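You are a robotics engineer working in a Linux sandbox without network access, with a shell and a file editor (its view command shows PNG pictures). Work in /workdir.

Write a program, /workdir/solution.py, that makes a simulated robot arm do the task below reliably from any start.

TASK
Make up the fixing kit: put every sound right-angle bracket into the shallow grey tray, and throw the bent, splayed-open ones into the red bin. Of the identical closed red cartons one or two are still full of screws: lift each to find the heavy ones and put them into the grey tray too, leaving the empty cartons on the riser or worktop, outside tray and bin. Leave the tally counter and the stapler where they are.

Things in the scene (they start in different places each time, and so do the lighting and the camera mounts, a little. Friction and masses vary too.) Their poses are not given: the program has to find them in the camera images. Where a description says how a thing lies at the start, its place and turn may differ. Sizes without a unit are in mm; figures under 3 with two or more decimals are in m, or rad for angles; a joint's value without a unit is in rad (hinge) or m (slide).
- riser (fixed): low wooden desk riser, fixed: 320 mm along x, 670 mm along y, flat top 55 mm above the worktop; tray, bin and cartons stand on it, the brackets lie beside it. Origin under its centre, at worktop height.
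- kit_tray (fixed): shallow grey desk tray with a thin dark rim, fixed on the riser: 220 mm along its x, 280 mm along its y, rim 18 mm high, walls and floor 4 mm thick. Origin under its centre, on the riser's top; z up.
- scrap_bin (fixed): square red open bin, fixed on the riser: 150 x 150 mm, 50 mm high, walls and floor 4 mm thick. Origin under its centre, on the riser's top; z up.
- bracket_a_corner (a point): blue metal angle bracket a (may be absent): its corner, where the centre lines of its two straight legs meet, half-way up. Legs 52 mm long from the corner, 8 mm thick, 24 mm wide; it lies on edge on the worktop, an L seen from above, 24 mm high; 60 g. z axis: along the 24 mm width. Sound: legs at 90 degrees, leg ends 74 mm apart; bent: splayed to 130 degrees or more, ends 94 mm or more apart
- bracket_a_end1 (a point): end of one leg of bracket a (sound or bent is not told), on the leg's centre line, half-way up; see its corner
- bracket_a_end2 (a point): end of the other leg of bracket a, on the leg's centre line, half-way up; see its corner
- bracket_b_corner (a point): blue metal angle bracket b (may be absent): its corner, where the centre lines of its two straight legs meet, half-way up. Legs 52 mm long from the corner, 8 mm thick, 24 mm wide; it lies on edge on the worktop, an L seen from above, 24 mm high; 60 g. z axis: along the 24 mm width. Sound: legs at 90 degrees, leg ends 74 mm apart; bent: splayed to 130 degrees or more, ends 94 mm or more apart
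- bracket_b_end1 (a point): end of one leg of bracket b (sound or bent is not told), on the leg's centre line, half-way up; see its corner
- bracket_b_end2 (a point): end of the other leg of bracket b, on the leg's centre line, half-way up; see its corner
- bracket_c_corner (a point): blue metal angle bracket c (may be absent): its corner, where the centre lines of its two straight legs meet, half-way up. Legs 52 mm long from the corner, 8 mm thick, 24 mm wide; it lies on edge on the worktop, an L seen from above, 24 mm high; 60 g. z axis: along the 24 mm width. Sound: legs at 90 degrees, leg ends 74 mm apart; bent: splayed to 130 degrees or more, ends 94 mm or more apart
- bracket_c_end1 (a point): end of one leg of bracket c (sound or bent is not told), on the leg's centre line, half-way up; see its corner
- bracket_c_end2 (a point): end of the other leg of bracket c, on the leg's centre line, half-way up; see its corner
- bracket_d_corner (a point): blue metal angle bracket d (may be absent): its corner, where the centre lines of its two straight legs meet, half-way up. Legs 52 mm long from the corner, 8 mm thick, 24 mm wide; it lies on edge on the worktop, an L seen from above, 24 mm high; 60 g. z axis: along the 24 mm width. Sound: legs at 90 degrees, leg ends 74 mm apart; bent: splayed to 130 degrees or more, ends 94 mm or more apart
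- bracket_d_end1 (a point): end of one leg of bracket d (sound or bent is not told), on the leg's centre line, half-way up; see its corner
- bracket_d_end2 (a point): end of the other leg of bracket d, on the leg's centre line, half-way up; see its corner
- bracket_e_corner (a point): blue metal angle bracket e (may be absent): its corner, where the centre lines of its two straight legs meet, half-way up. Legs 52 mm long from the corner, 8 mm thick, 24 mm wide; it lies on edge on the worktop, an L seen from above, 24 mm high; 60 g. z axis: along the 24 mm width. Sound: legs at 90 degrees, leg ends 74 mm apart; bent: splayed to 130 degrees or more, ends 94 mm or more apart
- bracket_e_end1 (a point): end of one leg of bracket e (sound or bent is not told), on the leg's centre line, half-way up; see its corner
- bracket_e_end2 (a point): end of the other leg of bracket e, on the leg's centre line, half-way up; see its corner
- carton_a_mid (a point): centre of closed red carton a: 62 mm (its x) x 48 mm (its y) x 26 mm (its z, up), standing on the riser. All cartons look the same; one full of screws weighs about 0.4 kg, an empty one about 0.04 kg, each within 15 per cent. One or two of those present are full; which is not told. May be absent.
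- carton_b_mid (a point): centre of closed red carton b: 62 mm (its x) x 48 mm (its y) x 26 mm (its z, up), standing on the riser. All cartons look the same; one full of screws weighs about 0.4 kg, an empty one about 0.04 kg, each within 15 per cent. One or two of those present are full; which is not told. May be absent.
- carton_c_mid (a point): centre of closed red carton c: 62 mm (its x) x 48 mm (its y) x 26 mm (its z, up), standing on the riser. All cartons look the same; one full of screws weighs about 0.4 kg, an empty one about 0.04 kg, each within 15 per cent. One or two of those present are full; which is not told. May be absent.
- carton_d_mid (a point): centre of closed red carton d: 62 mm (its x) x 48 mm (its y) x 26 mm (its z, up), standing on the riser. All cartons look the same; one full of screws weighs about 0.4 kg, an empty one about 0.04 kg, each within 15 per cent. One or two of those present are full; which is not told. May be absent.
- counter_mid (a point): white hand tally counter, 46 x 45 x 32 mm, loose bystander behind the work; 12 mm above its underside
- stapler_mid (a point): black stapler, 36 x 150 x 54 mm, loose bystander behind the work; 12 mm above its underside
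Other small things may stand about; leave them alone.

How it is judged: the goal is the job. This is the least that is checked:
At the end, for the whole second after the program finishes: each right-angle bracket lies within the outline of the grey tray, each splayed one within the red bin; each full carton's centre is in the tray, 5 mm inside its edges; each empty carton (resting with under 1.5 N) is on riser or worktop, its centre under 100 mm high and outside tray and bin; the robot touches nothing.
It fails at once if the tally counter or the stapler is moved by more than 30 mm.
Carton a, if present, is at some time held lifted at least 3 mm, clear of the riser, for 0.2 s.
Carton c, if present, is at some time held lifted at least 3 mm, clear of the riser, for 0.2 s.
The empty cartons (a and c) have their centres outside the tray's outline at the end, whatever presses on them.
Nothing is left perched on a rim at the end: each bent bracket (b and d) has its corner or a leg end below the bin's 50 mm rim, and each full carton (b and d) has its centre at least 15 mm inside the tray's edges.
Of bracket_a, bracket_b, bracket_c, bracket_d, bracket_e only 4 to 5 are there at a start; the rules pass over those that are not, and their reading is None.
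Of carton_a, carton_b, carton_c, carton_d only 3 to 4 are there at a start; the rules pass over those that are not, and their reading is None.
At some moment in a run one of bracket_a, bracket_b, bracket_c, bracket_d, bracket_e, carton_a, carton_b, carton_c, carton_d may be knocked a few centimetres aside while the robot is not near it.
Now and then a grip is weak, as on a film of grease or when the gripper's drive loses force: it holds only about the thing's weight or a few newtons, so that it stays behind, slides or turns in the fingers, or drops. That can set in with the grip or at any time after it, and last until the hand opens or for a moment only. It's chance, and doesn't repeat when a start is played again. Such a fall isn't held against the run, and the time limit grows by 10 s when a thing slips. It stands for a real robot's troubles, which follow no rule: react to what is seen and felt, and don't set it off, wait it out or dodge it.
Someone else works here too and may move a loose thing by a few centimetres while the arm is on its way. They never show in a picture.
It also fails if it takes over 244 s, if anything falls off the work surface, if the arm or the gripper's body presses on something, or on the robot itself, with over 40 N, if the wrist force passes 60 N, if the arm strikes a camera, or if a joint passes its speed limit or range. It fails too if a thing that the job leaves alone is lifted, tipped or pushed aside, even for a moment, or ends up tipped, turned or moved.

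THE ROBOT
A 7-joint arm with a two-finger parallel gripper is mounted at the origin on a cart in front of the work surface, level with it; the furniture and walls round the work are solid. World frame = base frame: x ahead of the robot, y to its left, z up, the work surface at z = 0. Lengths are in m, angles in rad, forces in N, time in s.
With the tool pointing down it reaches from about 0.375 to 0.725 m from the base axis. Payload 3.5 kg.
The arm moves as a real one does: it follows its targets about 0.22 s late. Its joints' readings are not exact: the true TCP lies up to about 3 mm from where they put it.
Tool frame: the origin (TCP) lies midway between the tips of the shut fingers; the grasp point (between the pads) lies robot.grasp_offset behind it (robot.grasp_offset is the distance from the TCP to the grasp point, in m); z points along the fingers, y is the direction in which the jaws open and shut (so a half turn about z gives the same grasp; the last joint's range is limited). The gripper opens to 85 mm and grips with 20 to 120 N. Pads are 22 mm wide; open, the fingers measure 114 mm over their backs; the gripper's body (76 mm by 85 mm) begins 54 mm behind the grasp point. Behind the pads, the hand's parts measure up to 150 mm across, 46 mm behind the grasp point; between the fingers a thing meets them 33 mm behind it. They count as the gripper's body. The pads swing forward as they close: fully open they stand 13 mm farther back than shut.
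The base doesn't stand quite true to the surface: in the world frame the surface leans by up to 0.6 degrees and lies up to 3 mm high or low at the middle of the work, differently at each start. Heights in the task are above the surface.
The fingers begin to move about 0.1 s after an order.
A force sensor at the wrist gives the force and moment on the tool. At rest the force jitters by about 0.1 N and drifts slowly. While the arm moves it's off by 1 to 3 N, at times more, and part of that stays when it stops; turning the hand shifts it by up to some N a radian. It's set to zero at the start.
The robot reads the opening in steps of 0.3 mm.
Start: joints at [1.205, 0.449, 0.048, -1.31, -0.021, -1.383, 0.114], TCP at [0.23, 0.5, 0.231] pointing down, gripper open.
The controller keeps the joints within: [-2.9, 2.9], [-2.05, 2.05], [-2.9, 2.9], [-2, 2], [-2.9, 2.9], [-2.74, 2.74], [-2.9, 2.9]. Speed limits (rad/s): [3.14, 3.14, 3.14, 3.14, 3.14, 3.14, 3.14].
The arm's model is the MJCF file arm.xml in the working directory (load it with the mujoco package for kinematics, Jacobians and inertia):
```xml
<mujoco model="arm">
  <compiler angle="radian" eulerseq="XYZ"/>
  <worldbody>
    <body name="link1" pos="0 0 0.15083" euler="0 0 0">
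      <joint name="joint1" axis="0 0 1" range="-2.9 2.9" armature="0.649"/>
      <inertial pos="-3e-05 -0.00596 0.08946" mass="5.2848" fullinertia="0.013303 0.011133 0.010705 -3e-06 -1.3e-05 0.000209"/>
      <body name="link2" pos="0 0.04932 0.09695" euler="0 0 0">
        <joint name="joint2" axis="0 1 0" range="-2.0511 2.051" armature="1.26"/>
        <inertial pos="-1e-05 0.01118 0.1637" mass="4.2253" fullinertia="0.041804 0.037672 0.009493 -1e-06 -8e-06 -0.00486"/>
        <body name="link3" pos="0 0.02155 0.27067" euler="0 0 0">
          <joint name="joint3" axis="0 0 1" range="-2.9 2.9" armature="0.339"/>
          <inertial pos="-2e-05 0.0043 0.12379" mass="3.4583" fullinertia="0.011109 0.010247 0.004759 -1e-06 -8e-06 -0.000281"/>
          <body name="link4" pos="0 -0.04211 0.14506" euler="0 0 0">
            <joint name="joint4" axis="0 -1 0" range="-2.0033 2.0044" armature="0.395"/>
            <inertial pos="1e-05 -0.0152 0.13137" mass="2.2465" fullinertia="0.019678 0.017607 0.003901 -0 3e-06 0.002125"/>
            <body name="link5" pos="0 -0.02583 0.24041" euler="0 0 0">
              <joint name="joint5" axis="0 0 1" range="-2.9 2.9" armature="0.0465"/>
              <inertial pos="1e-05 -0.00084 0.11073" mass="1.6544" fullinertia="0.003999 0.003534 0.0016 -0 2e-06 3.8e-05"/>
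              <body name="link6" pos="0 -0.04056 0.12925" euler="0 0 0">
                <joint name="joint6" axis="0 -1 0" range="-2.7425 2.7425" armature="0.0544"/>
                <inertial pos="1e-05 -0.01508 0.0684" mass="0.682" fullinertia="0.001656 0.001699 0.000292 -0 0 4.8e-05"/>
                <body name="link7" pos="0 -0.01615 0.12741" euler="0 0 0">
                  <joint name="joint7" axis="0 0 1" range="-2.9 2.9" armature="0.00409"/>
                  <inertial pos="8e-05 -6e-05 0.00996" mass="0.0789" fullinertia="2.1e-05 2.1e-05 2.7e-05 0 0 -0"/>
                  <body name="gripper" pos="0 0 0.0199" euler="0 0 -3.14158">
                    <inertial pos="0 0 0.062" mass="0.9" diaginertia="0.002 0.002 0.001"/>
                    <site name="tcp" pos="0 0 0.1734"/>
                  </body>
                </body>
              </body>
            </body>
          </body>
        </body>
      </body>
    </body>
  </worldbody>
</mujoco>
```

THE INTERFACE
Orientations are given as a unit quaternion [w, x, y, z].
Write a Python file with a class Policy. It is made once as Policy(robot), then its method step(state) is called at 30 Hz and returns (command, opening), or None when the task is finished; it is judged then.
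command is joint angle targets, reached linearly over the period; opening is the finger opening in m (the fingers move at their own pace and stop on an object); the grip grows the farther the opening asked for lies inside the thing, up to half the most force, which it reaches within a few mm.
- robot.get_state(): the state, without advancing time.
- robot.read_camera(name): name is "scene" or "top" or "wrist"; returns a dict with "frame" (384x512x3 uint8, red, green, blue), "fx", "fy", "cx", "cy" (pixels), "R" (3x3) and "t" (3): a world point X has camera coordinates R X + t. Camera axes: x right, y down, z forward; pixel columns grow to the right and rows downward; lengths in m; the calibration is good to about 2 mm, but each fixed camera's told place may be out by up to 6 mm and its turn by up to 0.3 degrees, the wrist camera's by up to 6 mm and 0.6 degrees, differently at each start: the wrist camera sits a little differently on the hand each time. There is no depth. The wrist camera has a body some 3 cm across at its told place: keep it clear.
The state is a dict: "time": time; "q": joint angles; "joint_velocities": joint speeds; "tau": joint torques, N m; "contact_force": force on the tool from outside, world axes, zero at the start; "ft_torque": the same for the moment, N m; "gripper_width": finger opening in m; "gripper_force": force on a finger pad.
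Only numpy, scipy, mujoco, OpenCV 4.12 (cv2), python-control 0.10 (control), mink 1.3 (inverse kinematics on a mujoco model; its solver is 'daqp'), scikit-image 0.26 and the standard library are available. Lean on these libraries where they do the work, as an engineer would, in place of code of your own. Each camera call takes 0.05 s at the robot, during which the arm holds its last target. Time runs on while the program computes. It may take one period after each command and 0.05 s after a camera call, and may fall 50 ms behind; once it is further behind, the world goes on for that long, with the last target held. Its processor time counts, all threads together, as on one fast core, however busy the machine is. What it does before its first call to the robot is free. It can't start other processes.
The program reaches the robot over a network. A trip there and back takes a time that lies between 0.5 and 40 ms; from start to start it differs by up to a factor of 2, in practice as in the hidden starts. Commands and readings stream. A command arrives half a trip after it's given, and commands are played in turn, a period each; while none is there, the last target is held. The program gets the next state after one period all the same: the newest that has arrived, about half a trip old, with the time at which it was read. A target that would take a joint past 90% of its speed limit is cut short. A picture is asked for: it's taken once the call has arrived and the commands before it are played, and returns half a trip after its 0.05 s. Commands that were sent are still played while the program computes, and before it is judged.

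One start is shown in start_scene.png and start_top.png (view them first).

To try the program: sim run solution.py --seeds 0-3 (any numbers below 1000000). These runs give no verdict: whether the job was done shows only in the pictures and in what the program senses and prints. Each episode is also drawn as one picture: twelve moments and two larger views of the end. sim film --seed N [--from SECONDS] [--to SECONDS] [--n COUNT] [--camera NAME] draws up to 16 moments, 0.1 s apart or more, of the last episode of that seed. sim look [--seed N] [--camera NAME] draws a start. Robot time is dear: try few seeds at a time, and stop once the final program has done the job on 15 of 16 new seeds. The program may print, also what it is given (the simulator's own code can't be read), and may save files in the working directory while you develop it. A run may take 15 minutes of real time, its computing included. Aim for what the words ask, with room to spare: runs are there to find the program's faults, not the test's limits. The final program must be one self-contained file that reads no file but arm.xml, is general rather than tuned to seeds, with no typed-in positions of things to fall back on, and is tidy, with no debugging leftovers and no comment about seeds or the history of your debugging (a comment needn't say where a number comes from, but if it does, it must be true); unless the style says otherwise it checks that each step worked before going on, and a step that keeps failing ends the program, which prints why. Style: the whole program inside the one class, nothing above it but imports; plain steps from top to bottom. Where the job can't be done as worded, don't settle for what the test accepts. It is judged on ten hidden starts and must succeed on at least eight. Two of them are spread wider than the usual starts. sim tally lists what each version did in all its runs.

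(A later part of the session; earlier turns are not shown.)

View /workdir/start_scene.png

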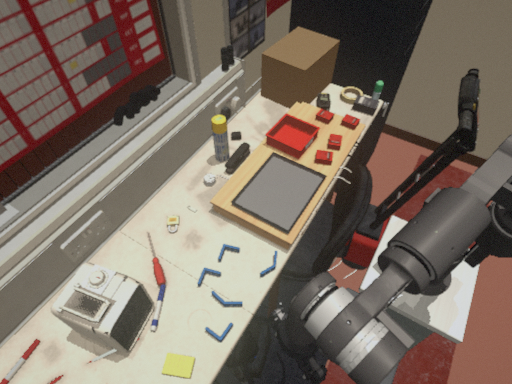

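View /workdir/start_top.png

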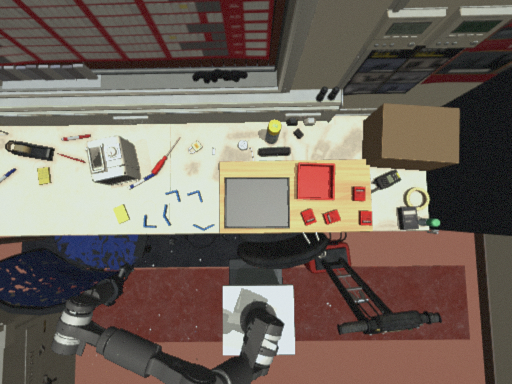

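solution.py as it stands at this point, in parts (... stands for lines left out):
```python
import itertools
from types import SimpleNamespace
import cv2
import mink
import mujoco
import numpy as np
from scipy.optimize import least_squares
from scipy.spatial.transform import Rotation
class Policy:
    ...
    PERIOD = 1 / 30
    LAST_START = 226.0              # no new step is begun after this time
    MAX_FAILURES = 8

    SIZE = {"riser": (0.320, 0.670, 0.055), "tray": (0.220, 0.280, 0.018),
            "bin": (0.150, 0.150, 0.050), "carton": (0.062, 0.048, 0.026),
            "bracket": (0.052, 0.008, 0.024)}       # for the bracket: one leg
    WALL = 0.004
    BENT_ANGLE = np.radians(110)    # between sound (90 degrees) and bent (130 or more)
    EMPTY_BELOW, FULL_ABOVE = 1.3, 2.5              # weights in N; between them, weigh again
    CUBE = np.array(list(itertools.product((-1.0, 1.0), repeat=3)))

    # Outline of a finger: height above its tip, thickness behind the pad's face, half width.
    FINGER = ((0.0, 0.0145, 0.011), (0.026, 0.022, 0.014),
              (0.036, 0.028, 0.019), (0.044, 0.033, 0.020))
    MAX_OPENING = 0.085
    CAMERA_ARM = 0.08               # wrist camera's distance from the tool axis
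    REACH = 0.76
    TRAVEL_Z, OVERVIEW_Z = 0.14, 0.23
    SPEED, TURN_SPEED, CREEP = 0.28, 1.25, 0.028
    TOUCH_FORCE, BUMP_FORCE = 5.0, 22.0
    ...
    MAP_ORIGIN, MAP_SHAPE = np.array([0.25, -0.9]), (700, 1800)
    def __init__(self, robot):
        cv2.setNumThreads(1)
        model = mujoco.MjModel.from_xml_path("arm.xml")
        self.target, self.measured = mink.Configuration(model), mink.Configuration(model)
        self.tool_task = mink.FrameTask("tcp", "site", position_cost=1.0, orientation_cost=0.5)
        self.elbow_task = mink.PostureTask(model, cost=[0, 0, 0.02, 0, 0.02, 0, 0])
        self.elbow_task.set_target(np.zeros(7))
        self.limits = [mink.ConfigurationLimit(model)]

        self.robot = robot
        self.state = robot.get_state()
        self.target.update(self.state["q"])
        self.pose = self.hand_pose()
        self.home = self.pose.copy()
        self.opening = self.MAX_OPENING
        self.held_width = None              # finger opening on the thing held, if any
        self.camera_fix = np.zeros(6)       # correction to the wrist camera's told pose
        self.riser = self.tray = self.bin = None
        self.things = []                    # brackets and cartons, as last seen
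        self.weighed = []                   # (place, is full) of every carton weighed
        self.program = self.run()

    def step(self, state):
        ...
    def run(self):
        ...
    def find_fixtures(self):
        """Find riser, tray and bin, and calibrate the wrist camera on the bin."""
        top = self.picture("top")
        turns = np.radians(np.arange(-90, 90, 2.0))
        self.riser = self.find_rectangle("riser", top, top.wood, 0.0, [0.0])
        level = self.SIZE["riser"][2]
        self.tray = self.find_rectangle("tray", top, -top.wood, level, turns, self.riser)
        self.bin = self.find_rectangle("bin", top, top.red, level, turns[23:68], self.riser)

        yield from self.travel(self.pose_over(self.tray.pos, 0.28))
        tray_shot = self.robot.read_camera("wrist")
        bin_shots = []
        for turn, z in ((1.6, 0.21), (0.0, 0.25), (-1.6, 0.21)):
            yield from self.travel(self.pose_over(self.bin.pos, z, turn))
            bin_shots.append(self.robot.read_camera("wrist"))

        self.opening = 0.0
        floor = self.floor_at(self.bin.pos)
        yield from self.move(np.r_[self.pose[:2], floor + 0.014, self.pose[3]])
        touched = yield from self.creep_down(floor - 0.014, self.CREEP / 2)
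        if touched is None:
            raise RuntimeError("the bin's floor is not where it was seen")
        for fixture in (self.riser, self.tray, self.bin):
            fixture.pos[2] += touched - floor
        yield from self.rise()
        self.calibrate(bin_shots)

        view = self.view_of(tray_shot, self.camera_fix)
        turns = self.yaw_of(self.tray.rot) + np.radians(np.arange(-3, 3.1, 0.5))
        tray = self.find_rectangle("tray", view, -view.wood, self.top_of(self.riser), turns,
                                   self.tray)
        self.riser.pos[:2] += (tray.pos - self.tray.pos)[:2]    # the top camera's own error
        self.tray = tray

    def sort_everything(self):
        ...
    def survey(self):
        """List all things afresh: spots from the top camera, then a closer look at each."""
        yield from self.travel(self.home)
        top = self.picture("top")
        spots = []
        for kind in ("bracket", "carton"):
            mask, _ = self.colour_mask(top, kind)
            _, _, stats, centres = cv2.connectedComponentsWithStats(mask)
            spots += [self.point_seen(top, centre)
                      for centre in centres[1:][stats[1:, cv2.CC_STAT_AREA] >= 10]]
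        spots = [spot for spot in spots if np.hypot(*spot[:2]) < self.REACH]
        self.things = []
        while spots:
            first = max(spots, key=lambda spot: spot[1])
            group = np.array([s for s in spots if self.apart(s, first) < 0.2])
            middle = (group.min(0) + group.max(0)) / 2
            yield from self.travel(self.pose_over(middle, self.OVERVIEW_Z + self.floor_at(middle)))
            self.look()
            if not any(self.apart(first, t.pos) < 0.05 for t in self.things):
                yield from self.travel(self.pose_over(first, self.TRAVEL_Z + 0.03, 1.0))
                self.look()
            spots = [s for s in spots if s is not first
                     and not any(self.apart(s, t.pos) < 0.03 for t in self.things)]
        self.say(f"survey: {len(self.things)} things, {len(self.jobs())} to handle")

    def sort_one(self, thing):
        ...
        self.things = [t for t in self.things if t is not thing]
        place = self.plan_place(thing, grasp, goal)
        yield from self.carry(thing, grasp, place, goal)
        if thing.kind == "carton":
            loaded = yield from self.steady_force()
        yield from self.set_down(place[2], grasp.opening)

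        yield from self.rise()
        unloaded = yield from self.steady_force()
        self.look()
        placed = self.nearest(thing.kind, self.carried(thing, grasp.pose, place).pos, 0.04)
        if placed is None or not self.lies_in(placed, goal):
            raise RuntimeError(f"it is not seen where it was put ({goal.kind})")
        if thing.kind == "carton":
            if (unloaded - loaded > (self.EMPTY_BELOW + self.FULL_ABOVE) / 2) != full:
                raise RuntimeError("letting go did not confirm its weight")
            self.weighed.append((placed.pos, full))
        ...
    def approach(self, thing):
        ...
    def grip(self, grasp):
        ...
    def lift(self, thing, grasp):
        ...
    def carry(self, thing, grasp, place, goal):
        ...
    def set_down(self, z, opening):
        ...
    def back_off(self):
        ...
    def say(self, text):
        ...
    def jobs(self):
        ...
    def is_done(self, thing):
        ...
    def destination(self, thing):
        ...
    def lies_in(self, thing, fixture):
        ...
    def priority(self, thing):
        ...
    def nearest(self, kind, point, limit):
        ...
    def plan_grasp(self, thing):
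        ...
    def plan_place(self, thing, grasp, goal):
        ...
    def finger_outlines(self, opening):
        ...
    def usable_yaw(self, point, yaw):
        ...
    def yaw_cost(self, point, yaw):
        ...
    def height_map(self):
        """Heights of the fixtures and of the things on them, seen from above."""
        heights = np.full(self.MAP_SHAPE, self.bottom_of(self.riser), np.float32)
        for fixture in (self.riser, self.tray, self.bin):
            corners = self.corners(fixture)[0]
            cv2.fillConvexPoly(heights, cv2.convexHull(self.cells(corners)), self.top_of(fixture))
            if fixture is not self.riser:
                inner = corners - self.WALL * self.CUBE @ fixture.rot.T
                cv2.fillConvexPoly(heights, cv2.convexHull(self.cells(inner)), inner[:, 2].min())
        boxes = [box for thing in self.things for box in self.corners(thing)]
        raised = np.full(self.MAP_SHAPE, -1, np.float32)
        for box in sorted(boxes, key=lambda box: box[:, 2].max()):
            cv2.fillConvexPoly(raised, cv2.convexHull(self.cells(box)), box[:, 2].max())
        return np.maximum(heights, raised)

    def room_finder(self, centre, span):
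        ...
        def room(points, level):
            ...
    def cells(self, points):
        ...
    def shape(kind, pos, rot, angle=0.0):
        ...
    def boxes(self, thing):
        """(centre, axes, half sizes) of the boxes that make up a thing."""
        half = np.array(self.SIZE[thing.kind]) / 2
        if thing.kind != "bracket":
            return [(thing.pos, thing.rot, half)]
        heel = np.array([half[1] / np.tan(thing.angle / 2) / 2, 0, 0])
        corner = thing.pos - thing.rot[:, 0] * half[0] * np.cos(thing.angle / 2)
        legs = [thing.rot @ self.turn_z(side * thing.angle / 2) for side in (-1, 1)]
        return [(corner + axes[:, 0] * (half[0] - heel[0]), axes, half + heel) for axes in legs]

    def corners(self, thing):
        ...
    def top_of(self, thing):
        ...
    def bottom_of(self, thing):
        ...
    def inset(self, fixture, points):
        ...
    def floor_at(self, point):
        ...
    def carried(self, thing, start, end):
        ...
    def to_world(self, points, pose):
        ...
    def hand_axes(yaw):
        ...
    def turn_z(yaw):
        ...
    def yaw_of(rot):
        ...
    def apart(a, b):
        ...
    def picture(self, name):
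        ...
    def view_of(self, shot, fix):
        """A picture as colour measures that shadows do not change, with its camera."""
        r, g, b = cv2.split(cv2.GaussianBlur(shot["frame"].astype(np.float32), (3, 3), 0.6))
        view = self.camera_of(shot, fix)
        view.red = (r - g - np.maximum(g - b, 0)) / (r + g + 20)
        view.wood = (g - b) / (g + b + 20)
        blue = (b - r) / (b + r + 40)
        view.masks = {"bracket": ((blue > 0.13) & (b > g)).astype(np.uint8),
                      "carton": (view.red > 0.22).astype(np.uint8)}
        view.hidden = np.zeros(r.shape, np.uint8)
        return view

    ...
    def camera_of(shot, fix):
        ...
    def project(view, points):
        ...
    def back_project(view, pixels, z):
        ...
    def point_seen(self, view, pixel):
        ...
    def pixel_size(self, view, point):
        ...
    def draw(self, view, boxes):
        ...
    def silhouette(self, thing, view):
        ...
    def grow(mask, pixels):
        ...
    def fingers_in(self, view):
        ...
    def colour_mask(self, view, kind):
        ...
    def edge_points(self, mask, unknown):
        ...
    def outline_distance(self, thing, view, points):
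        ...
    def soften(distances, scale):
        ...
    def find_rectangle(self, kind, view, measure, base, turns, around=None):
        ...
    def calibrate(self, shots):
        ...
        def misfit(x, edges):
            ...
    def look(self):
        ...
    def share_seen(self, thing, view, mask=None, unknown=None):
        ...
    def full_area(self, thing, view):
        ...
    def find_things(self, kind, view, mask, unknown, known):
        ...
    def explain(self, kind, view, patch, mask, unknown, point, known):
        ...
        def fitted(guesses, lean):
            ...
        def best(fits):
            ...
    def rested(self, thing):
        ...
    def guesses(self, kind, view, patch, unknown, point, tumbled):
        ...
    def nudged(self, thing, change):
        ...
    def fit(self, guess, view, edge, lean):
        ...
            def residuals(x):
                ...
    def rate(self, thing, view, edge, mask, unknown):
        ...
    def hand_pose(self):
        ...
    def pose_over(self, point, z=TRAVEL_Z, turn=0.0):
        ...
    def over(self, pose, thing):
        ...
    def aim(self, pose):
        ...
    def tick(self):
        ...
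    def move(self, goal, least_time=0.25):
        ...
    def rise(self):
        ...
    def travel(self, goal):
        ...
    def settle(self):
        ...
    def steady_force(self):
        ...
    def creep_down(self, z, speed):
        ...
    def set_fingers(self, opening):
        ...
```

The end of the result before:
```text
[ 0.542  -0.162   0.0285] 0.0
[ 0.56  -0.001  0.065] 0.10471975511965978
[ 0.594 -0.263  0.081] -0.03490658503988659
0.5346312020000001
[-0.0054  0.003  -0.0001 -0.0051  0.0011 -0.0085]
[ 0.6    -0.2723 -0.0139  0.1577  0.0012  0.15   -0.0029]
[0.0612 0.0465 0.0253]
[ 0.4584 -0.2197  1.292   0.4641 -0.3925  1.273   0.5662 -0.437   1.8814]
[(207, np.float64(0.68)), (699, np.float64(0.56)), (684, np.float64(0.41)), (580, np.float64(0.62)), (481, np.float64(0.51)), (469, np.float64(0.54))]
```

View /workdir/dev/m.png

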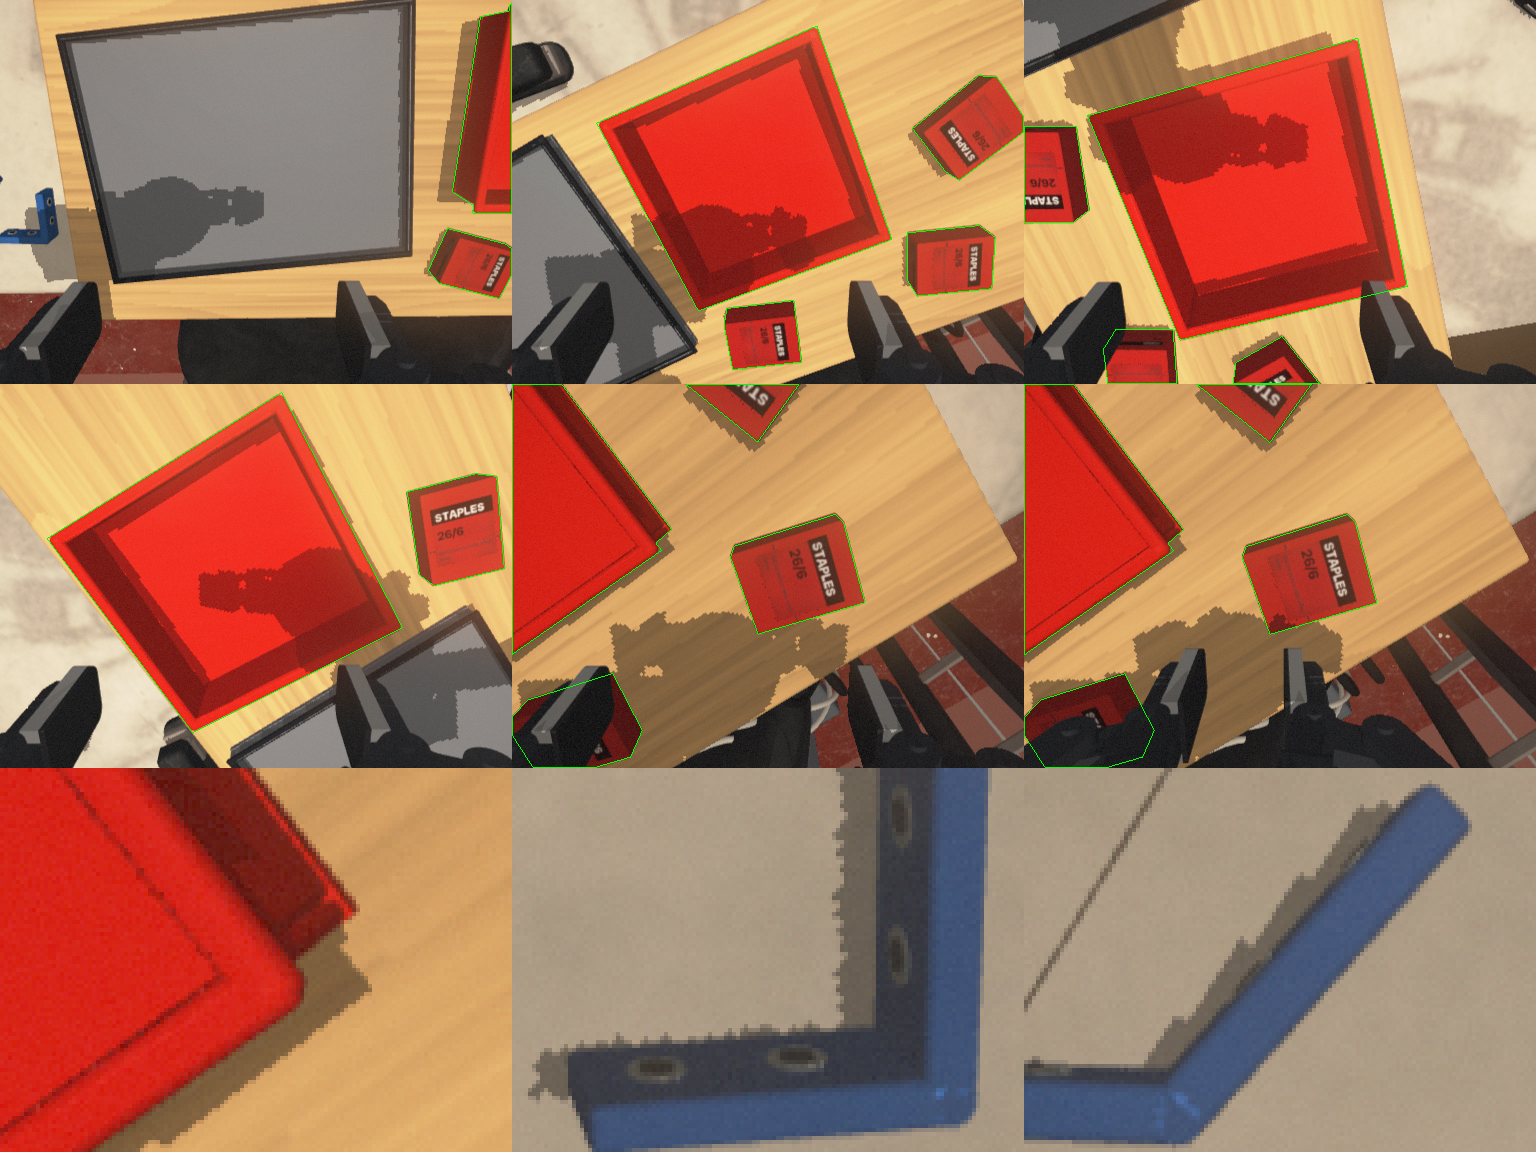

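```bash
cd /workdir; python - <<'E'
s=open('solution.py').read()
def rep(a,b):
    global s
    assert s.count(a)==1,a
    s=s.replace(a,b)
rep('''    WALL = 0.004
''','''    WALL = 0.004
    BIN_LIP = (0.158, 0.158, 0.004)     # the bin's rolled rim, as measured in wrist pictures
''')
rep('''        if thing.kind != "bracket":
            return [(thing.pos, thing.rot, half)]
''','''        if thing.kind == "bin":
            lip = np.array(self.BIN_LIP) / 2
            return [(thing.pos, thing.rot, half),
                    (thing.pos + thing.rot[:, 2] * (half[2] - lip[2] - 0.001), thing.rot, lip)]
        if thing.kind != "bracket":
            return [(thing.pos, thing.rot, half)]
''')
rep('''            corners = self.corners(fixture)[0]
            cv2.fillConvexPoly(heights, cv2.convexHull(self.cells(corners)), self.top_of(fixture))
            if fixture is not self.riser:
                inner = corners - self.WALL''','''            corners = self.corners(fixture)
            cv2.fillConvexPoly(heights, cv2.convexHull(self.cells(corners[-1])), self.top_of(fixture))
            if fixture is not self.riser:
                inner = corners[0] - self.WALL''')
rep('''        blue = (b - r) / (b + r + 40)
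        view.masks = {"bracket": ((blue > 0.13) & (b > g)).astype(np.uint8),''','''        view.blue = (b - r) / (b + r + 40)
        view.masks = {"bracket": ((view.blue > self.grey + 0.045) & (b > g)).astype(np.uint8),''')
rep('''        self.riser = self.tray = self.bin = None
''','''        self.grey = 0.0                     # how blue the grey tray looks in this light
        self.riser = self.tray = self.bin = None
''')
rep('''        self.tray = tray
''','''        self.tray = tray
        self.grey = np.median(view.blue[self.silhouette(tray, view) > 0])
''')
open('solution.py','w').write(s)
E
cat > dev/tail.py <<'E'


import pickle, os, time as _t
_Base = Policy
class Policy(_Base):
    def __init__(s, robot):
        s.pics=[]; s.log=[]; s.fits=[]
        class R:
            grasp_offset=robot.grasp_offset
            def get_state(_): return robot.get_state()
            def read_camera(_,n):
                d=robot.read_camera(n); s.pics.append(dict(d,name=n,st=s.state,pose=s.pose.copy())); return d
        super().__init__(R())
    def look(s):
        t=_t.process_time(); before=list(s.things); super().look()
        s.pics[-1].update(things=list(s.things),before=before,cpu=_t.process_time()-t)
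    def plan_place(s,thing,grasp,goal):
        print('   grasp',thing.kind,thing.pos.round(4),round(np.degrees(thing.angle)),'up',thing.rot[2,2].round(2),'open %.3f room %.4f width %.4f force %.1f'%(grasp.opening,grasp.room,s.state['gripper_width'],s.state['gripper_force']))
        return super().plan_place(thing,grasp,goal)
    def dump(s):
        name='dev/run_%d.pkl'%(_t.time()*1000%1e8) if True else ''
        name='dev/run_%05d.pkl'%(abs(s.log[0]['q'].sum())*1e9%1e5)
        print(name,'fix',s.camera_fix.round(4),'grey',round(float(s.grey),3),'dz',s.bottom_of(s.riser).round(4))
        pickle.dump(dict(pics=s.pics,log=s.log,fix=s.camera_fix,grey=s.grey,fixtures=(s.riser,s.tray,s.bin)),open(name,'wb'))
    def step(s,st):
        s.log.append(dict(st,cmd=s.pose.copy(),w=s.opening))
        try: r=super().step(st)
        except Exception:
            import traceback; print(traceback.format_exc()); r=None
        if r is None or st['time']>240: s.dump(); return None
        return r
E
cat > dev/go.sh <<'E'
cat solution.py dev/tail.py $2 > logged.py; sim run logged.py --seeds $1
E
time bash dev/go.sh 20
```

```text
seed 20: ran (126.71 s, 4.85 s of it while the program computed)
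  peaks (forces smoothed over 0.04 s; joint_speed as a share of its limit): {'wrist_N': 16.41, 'joint_speed': 0.74}; upsets: ['bracket_a was moved 26 mm at 13.4 s']
  printed:
      21.4 s  survey: 7 things, 7 to handle
       grasp bracket [0.4862 0.4626 0.0101] 129 up 1.0 open 0.033 room 0.0100 width 0.0066 force 61.6
      38.4 s  bracket put down: bin
       grasp bracket [0.5594 0.241  0.0111] 90 up 1.0 open 0.032 room 0.0110 width 0.0066 force 60.8
      51.5 s  bracket put down: tray
       grasp bracket [0.503  0.3315 0.0102] 90 up 1.0 open 0.032 room 0.0110 width 0.0066 force 61.1
      64.1 s  bracket put down: tray
       grasp bracket [0.4606 0.3914 0.01  ] 90 up 1.0 open 0.032 room 0.0094 width 0.0066 force 61.3
      77.1 s  bracket put down: tray
      84.3 s  carton weighs 0.50 N
       grasp carton [ 0.4539 -0.2194  0.0681] 0 up 1.0 open 0.072 room 0.0110 width 0.0464 force 61.4
      89.6 s  carton put down: riser
      96.0 s  carton weighs 4.25 N
       grasp carton [ 0.4463 -0.353   0.0693] 0 up 1.0 open 0.072 room 0.0110 width 0.0464 force 62.1
     102.5 s  carton put down: tray
     110.0 s  carton weighs 0.49 N
       grasp carton [ 0.4281 -0.4565  0.0701] 0 up 1.0 open 0.072 room 0.0110 width 0.0464 force 61.4
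     115.3 s  carton put down: riser
     125.3 s  survey: 7 things, 0 to handle
     125.3 s  done: bracket at tray, bracket at tray, bracket at tray, bracket at bin, carton at tray, carton at riser, carton at riser
    dev/run_46962.pkl fix [-0.0005  0.0012 -0.0003 -0.0039 -0.0017 -0.0005] grey -0.007 dz 0.0037
seed 20 drawn, picture: /workdir/pics/film_4_20.png
1 run

real	2m48.891s
user	0m0.028s
sys	0m0.012s
```

View /workdir/pics/film_4_20.png

```bash
cd /workdir; cat > dev/show.py <<'E'
import sys; sys.path.insert(0,'.')
import cv2,numpy as np,pickle,time
from solution import Policy
def load(f):
    D=pickle.load(open(f,'rb'))
    class R:
        def get_state(s): return D['pics'][0]['st']
        def read_camera(s,n): return s.cur
    r=R();s=Policy(r);s.camera_fix=D['fix'];s.grey=D['grey'];s.riser,s.tray,s.bin=D['fixtures']
    return D,r,s
if __name__=='__main__':
    D,r,s=load(sys.argv[1]);t0,t1=float(sys.argv[2]),float(sys.argv[3]);redo='redo' in sys.argv
    ims=[]
    for p in D['pics']:
        if not t0<=p['st']['time']<=t1 or ('all' not in sys.argv and 'things' not in p): continue
        r.cur=p;s.state=p['st'];v=s.picture(p['name']);im=p['frame'][...,::-1].copy()
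        th=p.get('things',[])
        if redo and 'things' in p: s.things=list(p['before']);s.look();th=s.things
        for k in ('bracket','carton'):
            m,u=s.colour_mask(v,k);cv2.drawContours(im,cv2.findContours(m,0,1)[0],-1,(0,255,255),1)
        for t in th: cv2.drawContours(im,cv2.findContours(s.silhouette(t,v),0,1)[0],-1,(0,255,0),1)
        cv2.putText(im,'%.1f cpu %.2f n %d'%(p['st']['time'],p.get('cpu',0),len(th)),(5,20),0,.6,(255,0,255),2);ims.append(im)
    ims=ims[:16];ims+=[ims[0]*0]*(-len(ims)%4)
    cv2.imwrite('dev/m.png',np.vstack([np.hstack(ims[i:i+4]) for i in range(0,len(ims),4)]))
E
python dev/show.py dev/run_46962.pkl 0 130
```

View /workdir/dev/m.png

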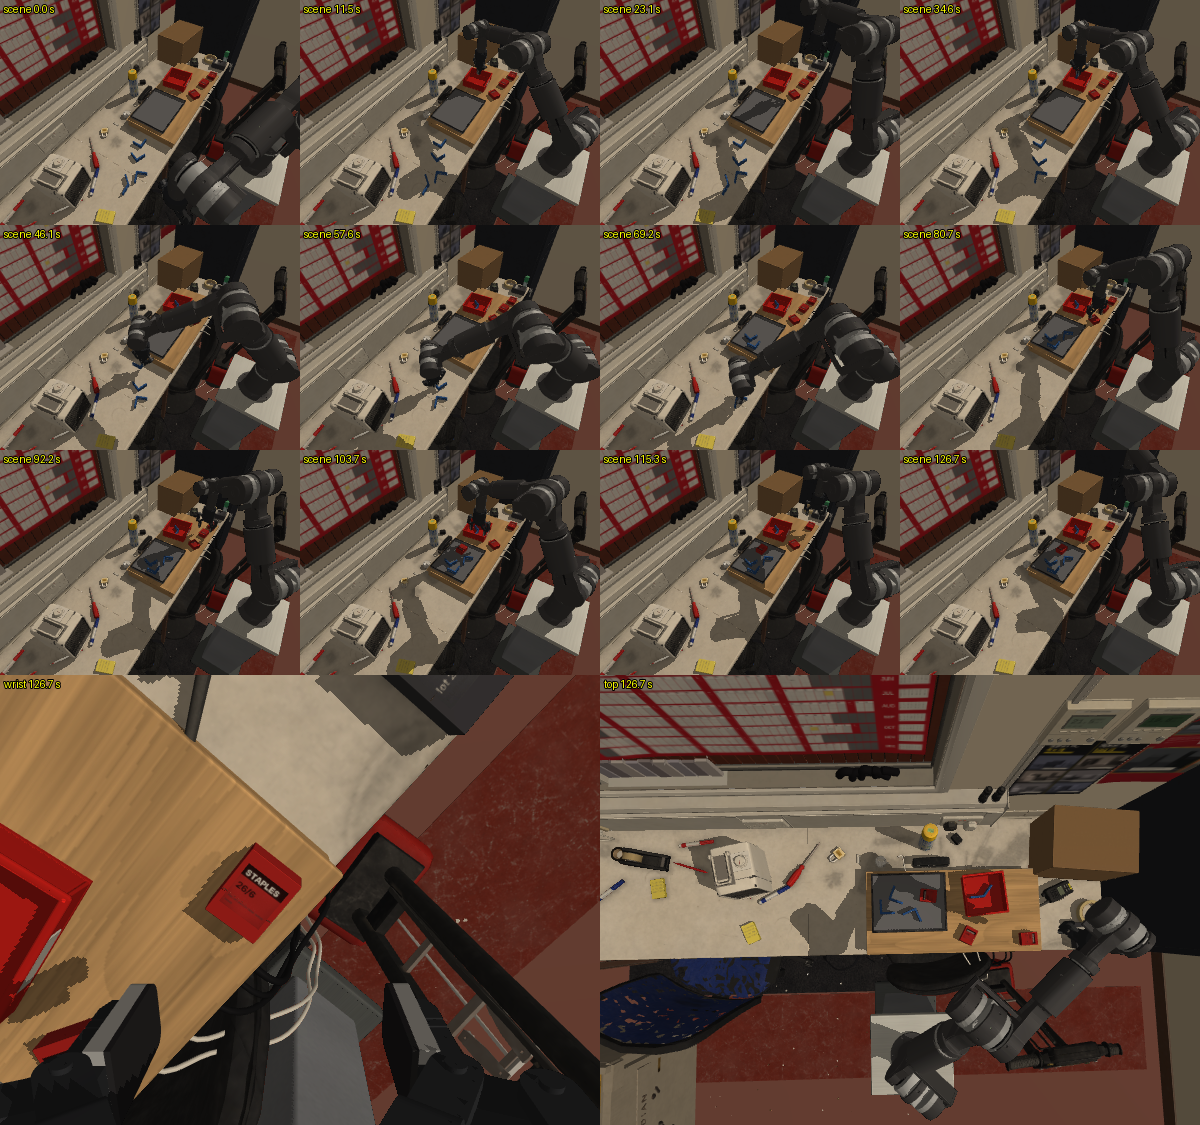

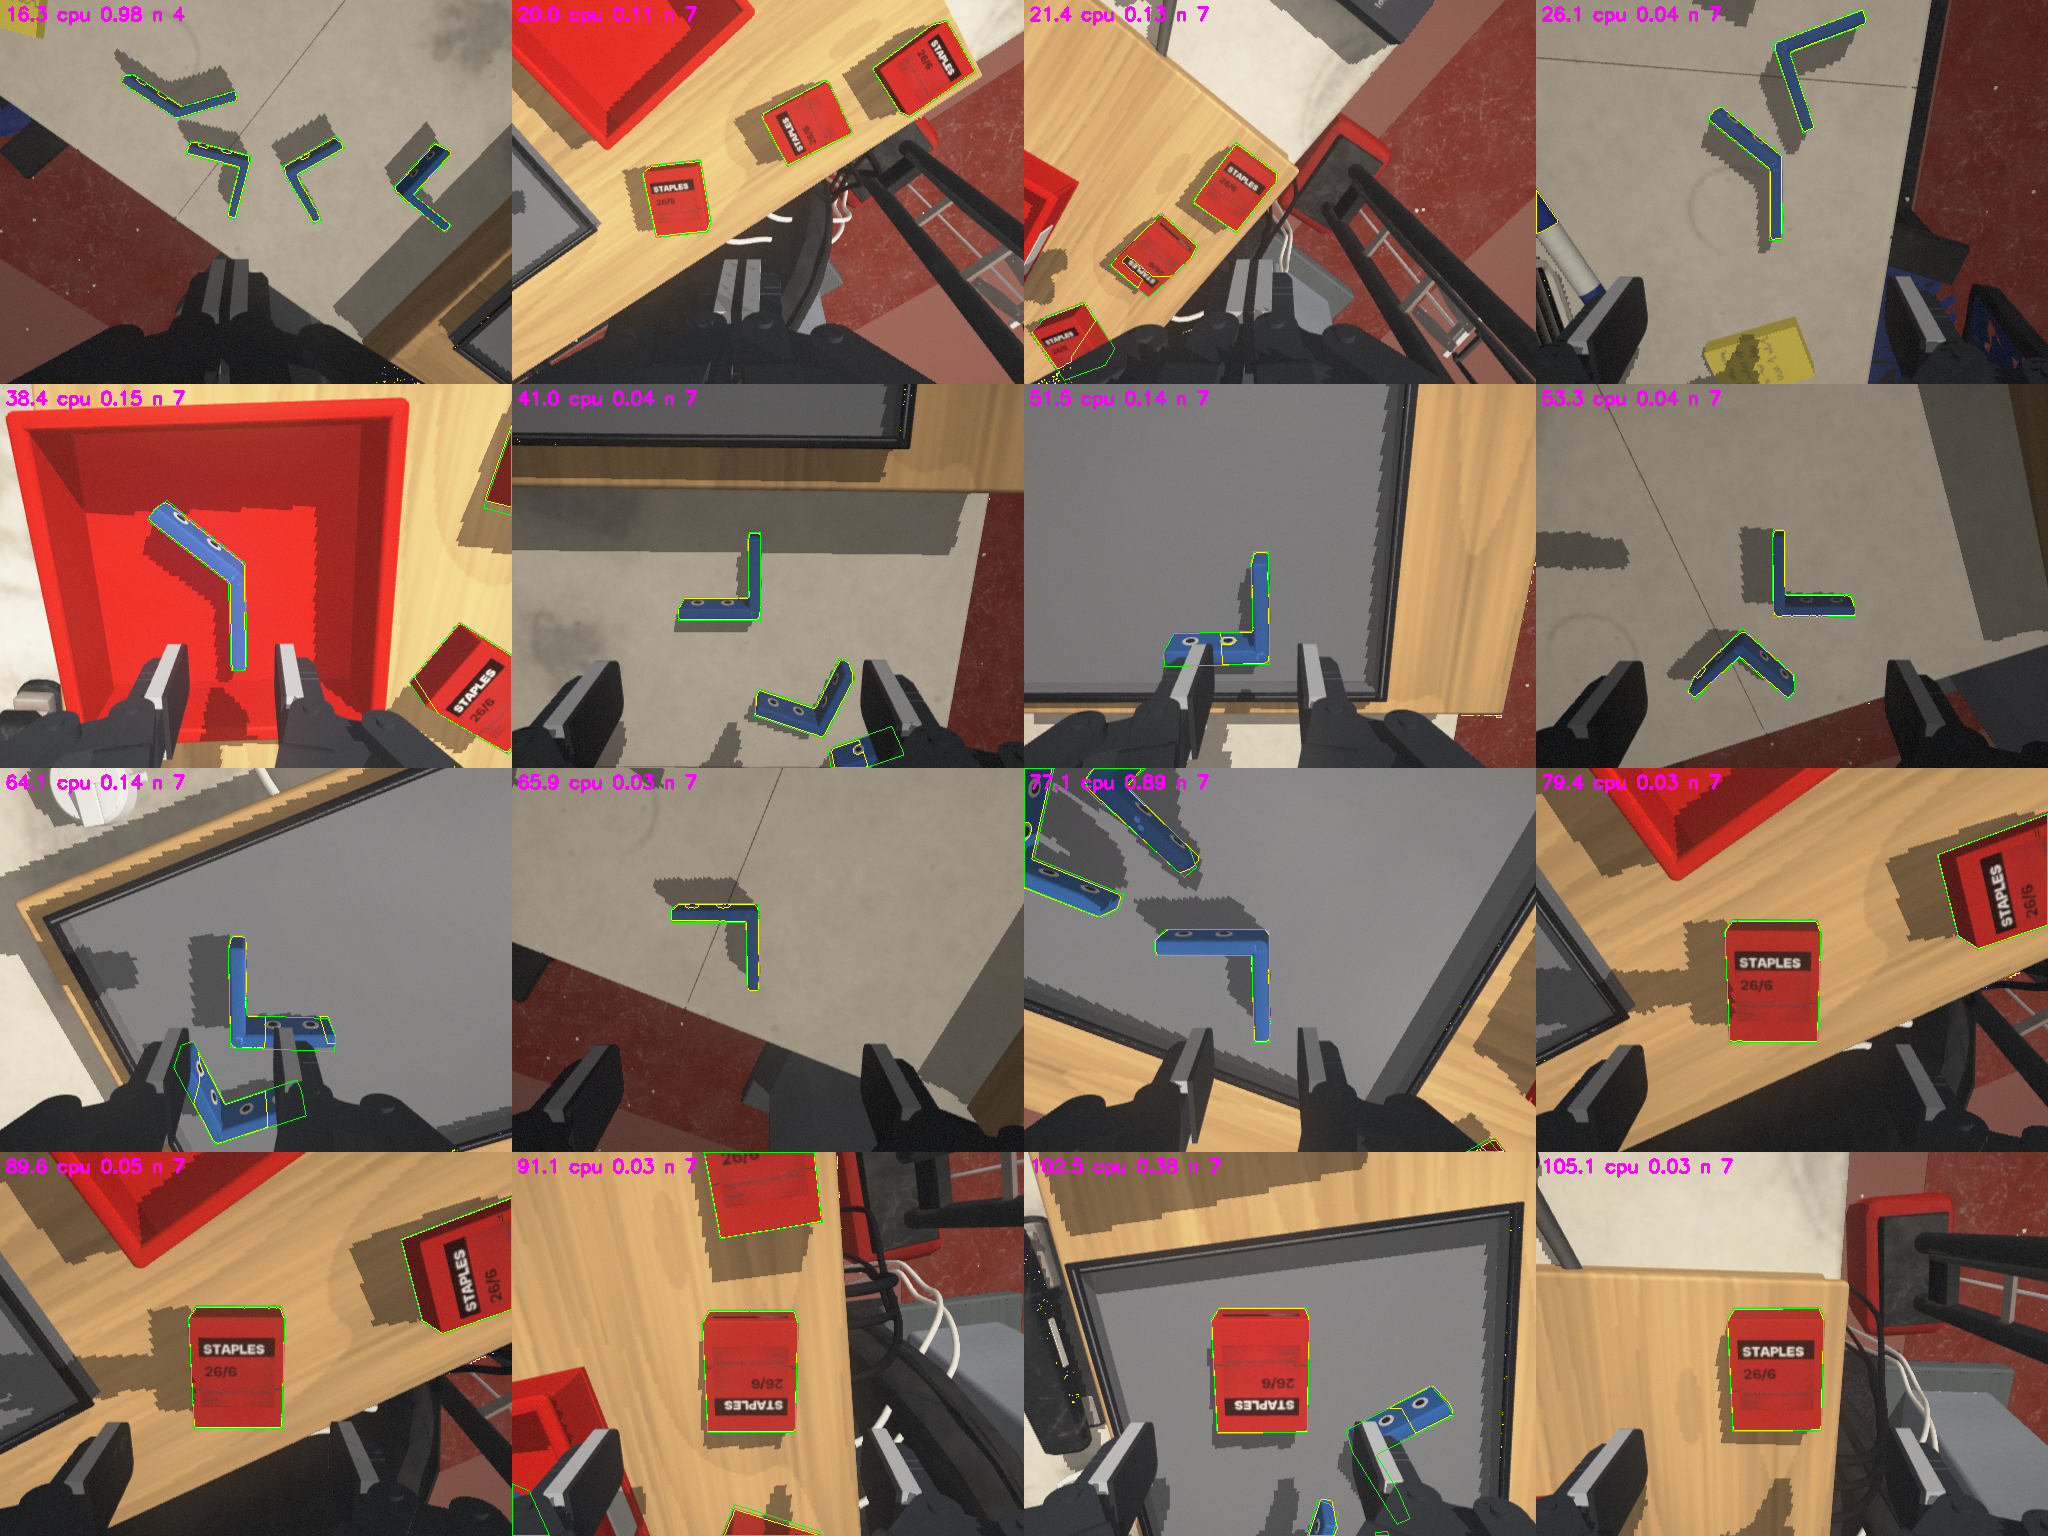

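```bash
cd /workdir; cat > dev/ed.py <<'E'
class Ed:
    def __enter__(self): self.s=open('solution.py').read(); return self.rep
    def rep(self,a,b):
        assert self.s.count(a)==1,(self.s.count(a),a)
        self.s=self.s.replace(a,b)
    def __exit__(self,t,*a):
        if t is None: open('solution.py','w').write(self.s)
E
PYTHONPATH=dev python - <<'E'
from ed import Ed
with Ed() as rep:
    rep('''        yield from self.rise()
        unloaded = yield from self.steady_force()
        self.look()
        placed = self.nearest(thing.kind, self.carried(thing, grasp.pose, place).pos, 0.04)
''','''        planned = self.carried(thing, grasp.pose, place)
        self.things.append(planned)
        yield from self.rise()
        self.opening = self.MAX_OPENING
        unloaded = yield from self.steady_force()
        self.look()
        placed = self.nearest(thing.kind, planned.pos, 0.04)
''')
    rep('''        yield from self.travel(self.home)
''','''        yield from self.travel(self.home)
        self.opening = self.MAX_OPENING
''')
E
time bash dev/go.sh 9,11,17,21
```

```text
seed 9: ran (160.62 s, 8.08 s of it while the program computed)
  peaks (forces smoothed over 0.04 s; joint_speed as a share of its limit): {'wrist_N': 20.82, 'joint_speed': 0.74}; upsets: ['bracket_a was moved 22 mm at 25.6 s', 'carton_d knocked at 35.2 s']
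  printed:
      23.1 s  survey: 7 things, 7 to handle
      31.7 s  bracket: it slid or turned in the fingers
      42.0 s  bracket: it slid or turned in the fingers
       grasp bracket [0.6216 0.2603 0.0104] 138 up 1.0 open 0.032 room 0.0094 width 0.0066 force 61.4
      58.6 s  bracket put down: bin
       grasp bracket [0.4301 0.2708 0.017 ] 128 up 0.99 open 0.033 room 0.0112 width 0.0059 force 62.1
      73.1 s  bracket put down: bin
       grasp bracket [0.4944 0.2291 0.0084] 90 up 1.0 open 0.032 room 0.0110 width 0.0066 force 60.7
      87.4 s  bracket put down: tray
      95.7 s  bracket: it slid or turned in the fingers
     107.9 s  survey: 5 things, 3 to handle
       grasp bracket [0.5154 0.3582 0.0084] 91 up 1.0 open 0.032 room 0.0112 width 0.0066 force 64.8
     123.2 s  bracket put down: tray
     130.6 s  carton weighs 0.48 N
       grasp carton [ 0.567  -0.3982  0.0665] 0 up 0.92 open 0.073 room 0.0110 width 0.0464 force 61.4
     136.5 s  carton put down: riser
     143.3 s  carton weighs 0.31 N
       grasp carton [ 0.4287 -0.4383  0.0675] 0 up 0.92 open 0.072 room 0.0110 width 0.0464 force 61.4
     147.6 s  carton put down: riser
     158.6 s  survey: 5 things, 0 to handle
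     158.6 s  giving up: only 5 of 7 things can be made out
    dev/run_78952.pkl fix [0.0014 0.0011 0.0005 0.0016 0.0017 0.0002] grey -0.025 dz 0.001
seed 11: ran (130.87 s, 5.3 s of it while the program computed)
  peaks (forces smoothed over 0.04 s; joint_speed as a share of its limit): {'wrist_N': 23.6, 'joint_speed': 0.73}; upsets: ['carton_a knocked at 20.9 s']
  printed:
      19.8 s  survey: 7 things, 7 to handle
      27.7 s  bracket: it slipped out of the fingers
       grasp bracket [0.4753 0.457  0.0076] 131 up 1.0 open 0.032 room 0.0102 width 0.0066 force 61.7
      43.4 s  bracket put down: bin
       grasp bracket [0.6483 0.2537 0.0072] 91 up 1.0 open 0.032 room 0.0114 width 0.0066 force 60.8
      56.1 s  bracket put down: tray
       grasp bracket [0.5727 0.3158 0.0079] 90 up 1.0 open 0.032 room 0.0110 width 0.0066 force 61.2
      69.9 s  bracket put down: tray
       grasp bracket [0.4326 0.3559 0.0077] 90 up 1.0 open 0.032 room 0.0120 width 0.0066 force 61.2
      83.4 s  bracket put down: tray
      90.0 s  carton weighs 0.64 N
       grasp carton [ 0.4338 -0.2331  0.0647] 0 up 1.0 open 0.072 room 0.0110 width 0.0464 force 61.4
      95.7 s  carton put down: riser
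     102.8 s  carton weighs 0.45 N
       grasp carton [ 0.4922 -0.3073  0.0657] 0 up 1.0 open 0.078 room 0.0076 width 0.0602 force 64.6
     108.3 s  carton put down: riser
     114.8 s  carton weighs 4.20 N
       grasp carton [ 0.4625 -0.4288  0.0647] 0 up 1.0 open 0.072 room 0.0110 width 0.0464 force 62.1
     121.4 s  carton put down: tray
     128.8 s  survey: 7 things, 0 to handle
     128.8 s  done: bracket at tray, bracket at tray, bracket at tray, bracket at bin, carton at tray, carton at riser, carton at riser
    dev/run_15409.pkl fix [ 0.0005  0.0042  0.0054 -0.0043  0.0057  0.0017] grey 0.008 dz -0.001
seed 17: ran (165.94 s, 8.09 s of it while the program computed)
  peaks (forces smoothed over 0.04 s; joint_speed as a share of its limit): {'wrist_N': 28.13, 'joint_speed': 0.81}; upsets: ['carton_a knocked at 36.0 s']
  printed:
      20.9 s  survey: 7 things, 7 to handle
       grasp bracket [0.4678 0.2585 0.0117] 138 up 1.0 open 0.032 room 0.0110 width 0.0066 force 60.4
      35.7 s  bracket put down: bin
       grasp bracket [0.5171 0.3818 0.0123] 131 up 1.0 open 0.032 room 0.0106 width 0.0066 force 61.0
      51.4 s  bracket put down: bin
      60.2 s  bracket: it slid or turned in the fingers
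      71.6 s  bracket: it slid or turned in the fingers
      80.7 s  bracket: it slid or turned in the fingers
       grasp bracket [0.576 0.323 0.011] 91 up 1.0 open 0.032 room 0.0110 width 0.0066 force 60.7
      97.1 s  bracket put down: tray
       grasp bracket [0.4671 0.4444 0.0117] 90 up 1.0 open 0.032 room 0.0110 width 0.0066 force 60.7
     110.3 s  bracket put down: tray
     113.3 s  bracket has moved
     115.8 s  bracket has moved
     118.2 s  bracket has moved
     118.2 s  bracket: it is never where it was last seen
     121.2 s  bracket has moved
     123.6 s  bracket has moved
     126.0 s  bracket has moved
     126.0 s  bracket: it is never where it was last seen
     134.2 s  carton weighs 0.26 N
       grasp carton [ 0.4454 -0.216   0.0657] 0 up 1.0 open 0.072 room 0.0114 width 0.0464 force 61.4
     139.6 s  carton put down: riser
     141.2 s  carton: it is no longer there
     149.3 s  carton weighs 3.99 N
       grasp carton [ 0.5509 -0.4556  0.064 ] 0 up 1.0 open 0.072 room 0.0110 width 0.0464 force 62.0
     156.8 s  carton put down: tray
     163.9 s  survey: 6 things, 0 to handle
     163.9 s  giving up: only 6 of 7 things can be made out
    dev/run_67751.pkl fix [-0.0015 -0.0016 -0.0025 -0.0007  0.0015  0.0009] grey -0.042 dz -0.0008
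seed 21: ran (185.99 s, 9.16 s of it while the program computed)
  peaks (forces smoothed over 0.04 s; joint_speed as a share of its limit): {'wrist_N': 28.21, 'joint_speed': 0.73}; upsets: ['bracket_b knocked at 36.3 s']
  printed:
      20.5 s  survey: 8 things, 8 to handle
       grasp bracket [0.5909 0.2188 0.014 ] 138 up 1.0 open 0.032 room 0.0108 width 0.0066 force 61.6
      35.3 s  bracket put down: bin
      43.1 s  bracket: it slid or turned in the fingers
      53.7 s  bracket: it slid or turned in the fingers
      63.5 s  bracket: it slid or turned in the fingers
      73.1 s  bracket: it slid or turned in the fingers
       grasp bracket [0.6052 0.3263 0.0127] 130 up 1.0 open 0.032 room 0.0110 width 0.0066 force 60.9
      88.7 s  bracket put down: bin
       grasp bracket [0.4671 0.2459 0.0144] 90 up 1.0 open 0.032 room 0.0110 width 0.0063 force 62.6
     101.6 s  bracket put down: tray
     108.4 s  bracket: it slid or turned in the fingers
       grasp bracket [0.4423 0.4242 0.013 ] 90 up 1.0 open 0.032 room 0.0110 width 0.0066 force 60.7
     124.6 s  bracket put down: tray
     131.0 s  carton weighs 0.59 N
       grasp carton [ 0.4734 -0.2305  0.0707] 0 up 1.0 open 0.078 room 0.0076 width 0.0602 force 64.6
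     136.1 s  carton put down: riser
     142.8 s  carton weighs 3.57 N
       grasp carton [ 0.4555 -0.4187  0.0715] 0 up 1.0 open 0.072 room 0.0110 width 0.0464 force 62.0
     149.8 s  carton put down: tray
     156.5 s  carton weighs 3.99 N
       grasp carton [ 0.4603 -0.3435  0.0711] 0 up 1.0 open 0.072 room 0.0116 width 0.0464 force 62.0
     163.9 s  carton put down: tray
     171.3 s  carton weighs 0.66 N
       grasp carton [ 0.5535 -0.4311  0.0715] 0 up 1.0 open 0.072 room 0.0118 width 0.0464 force 61.4
     175.6 s  carton put down: riser
     184.1 s  survey: 8 things, 0 to handle
     184.1 s  done: bracket at tray, bracket at tray, carton at tray, bracket at bin, bracket at bin, carton at riser, carton at riser, carton at tray
    dev/run_90042.pkl fix [-0.0012 -0.0009  0.0002 -0.0016  0.0048  0.0019] grey -0.017 dz 0.0037
seed 9 drawn, picture: /workdir/pics/film_8_9.png
seed 11 drawn, picture: /workdir/pics/film_8_11.png
seed 17 drawn, picture: /workdir/pics/film_8_17.png
seed 21 drawn, picture: /workdir/pics/film_8_21.png
4 run

real	4m10.788s
user	0m0.038s
sys	0m0.012s
```

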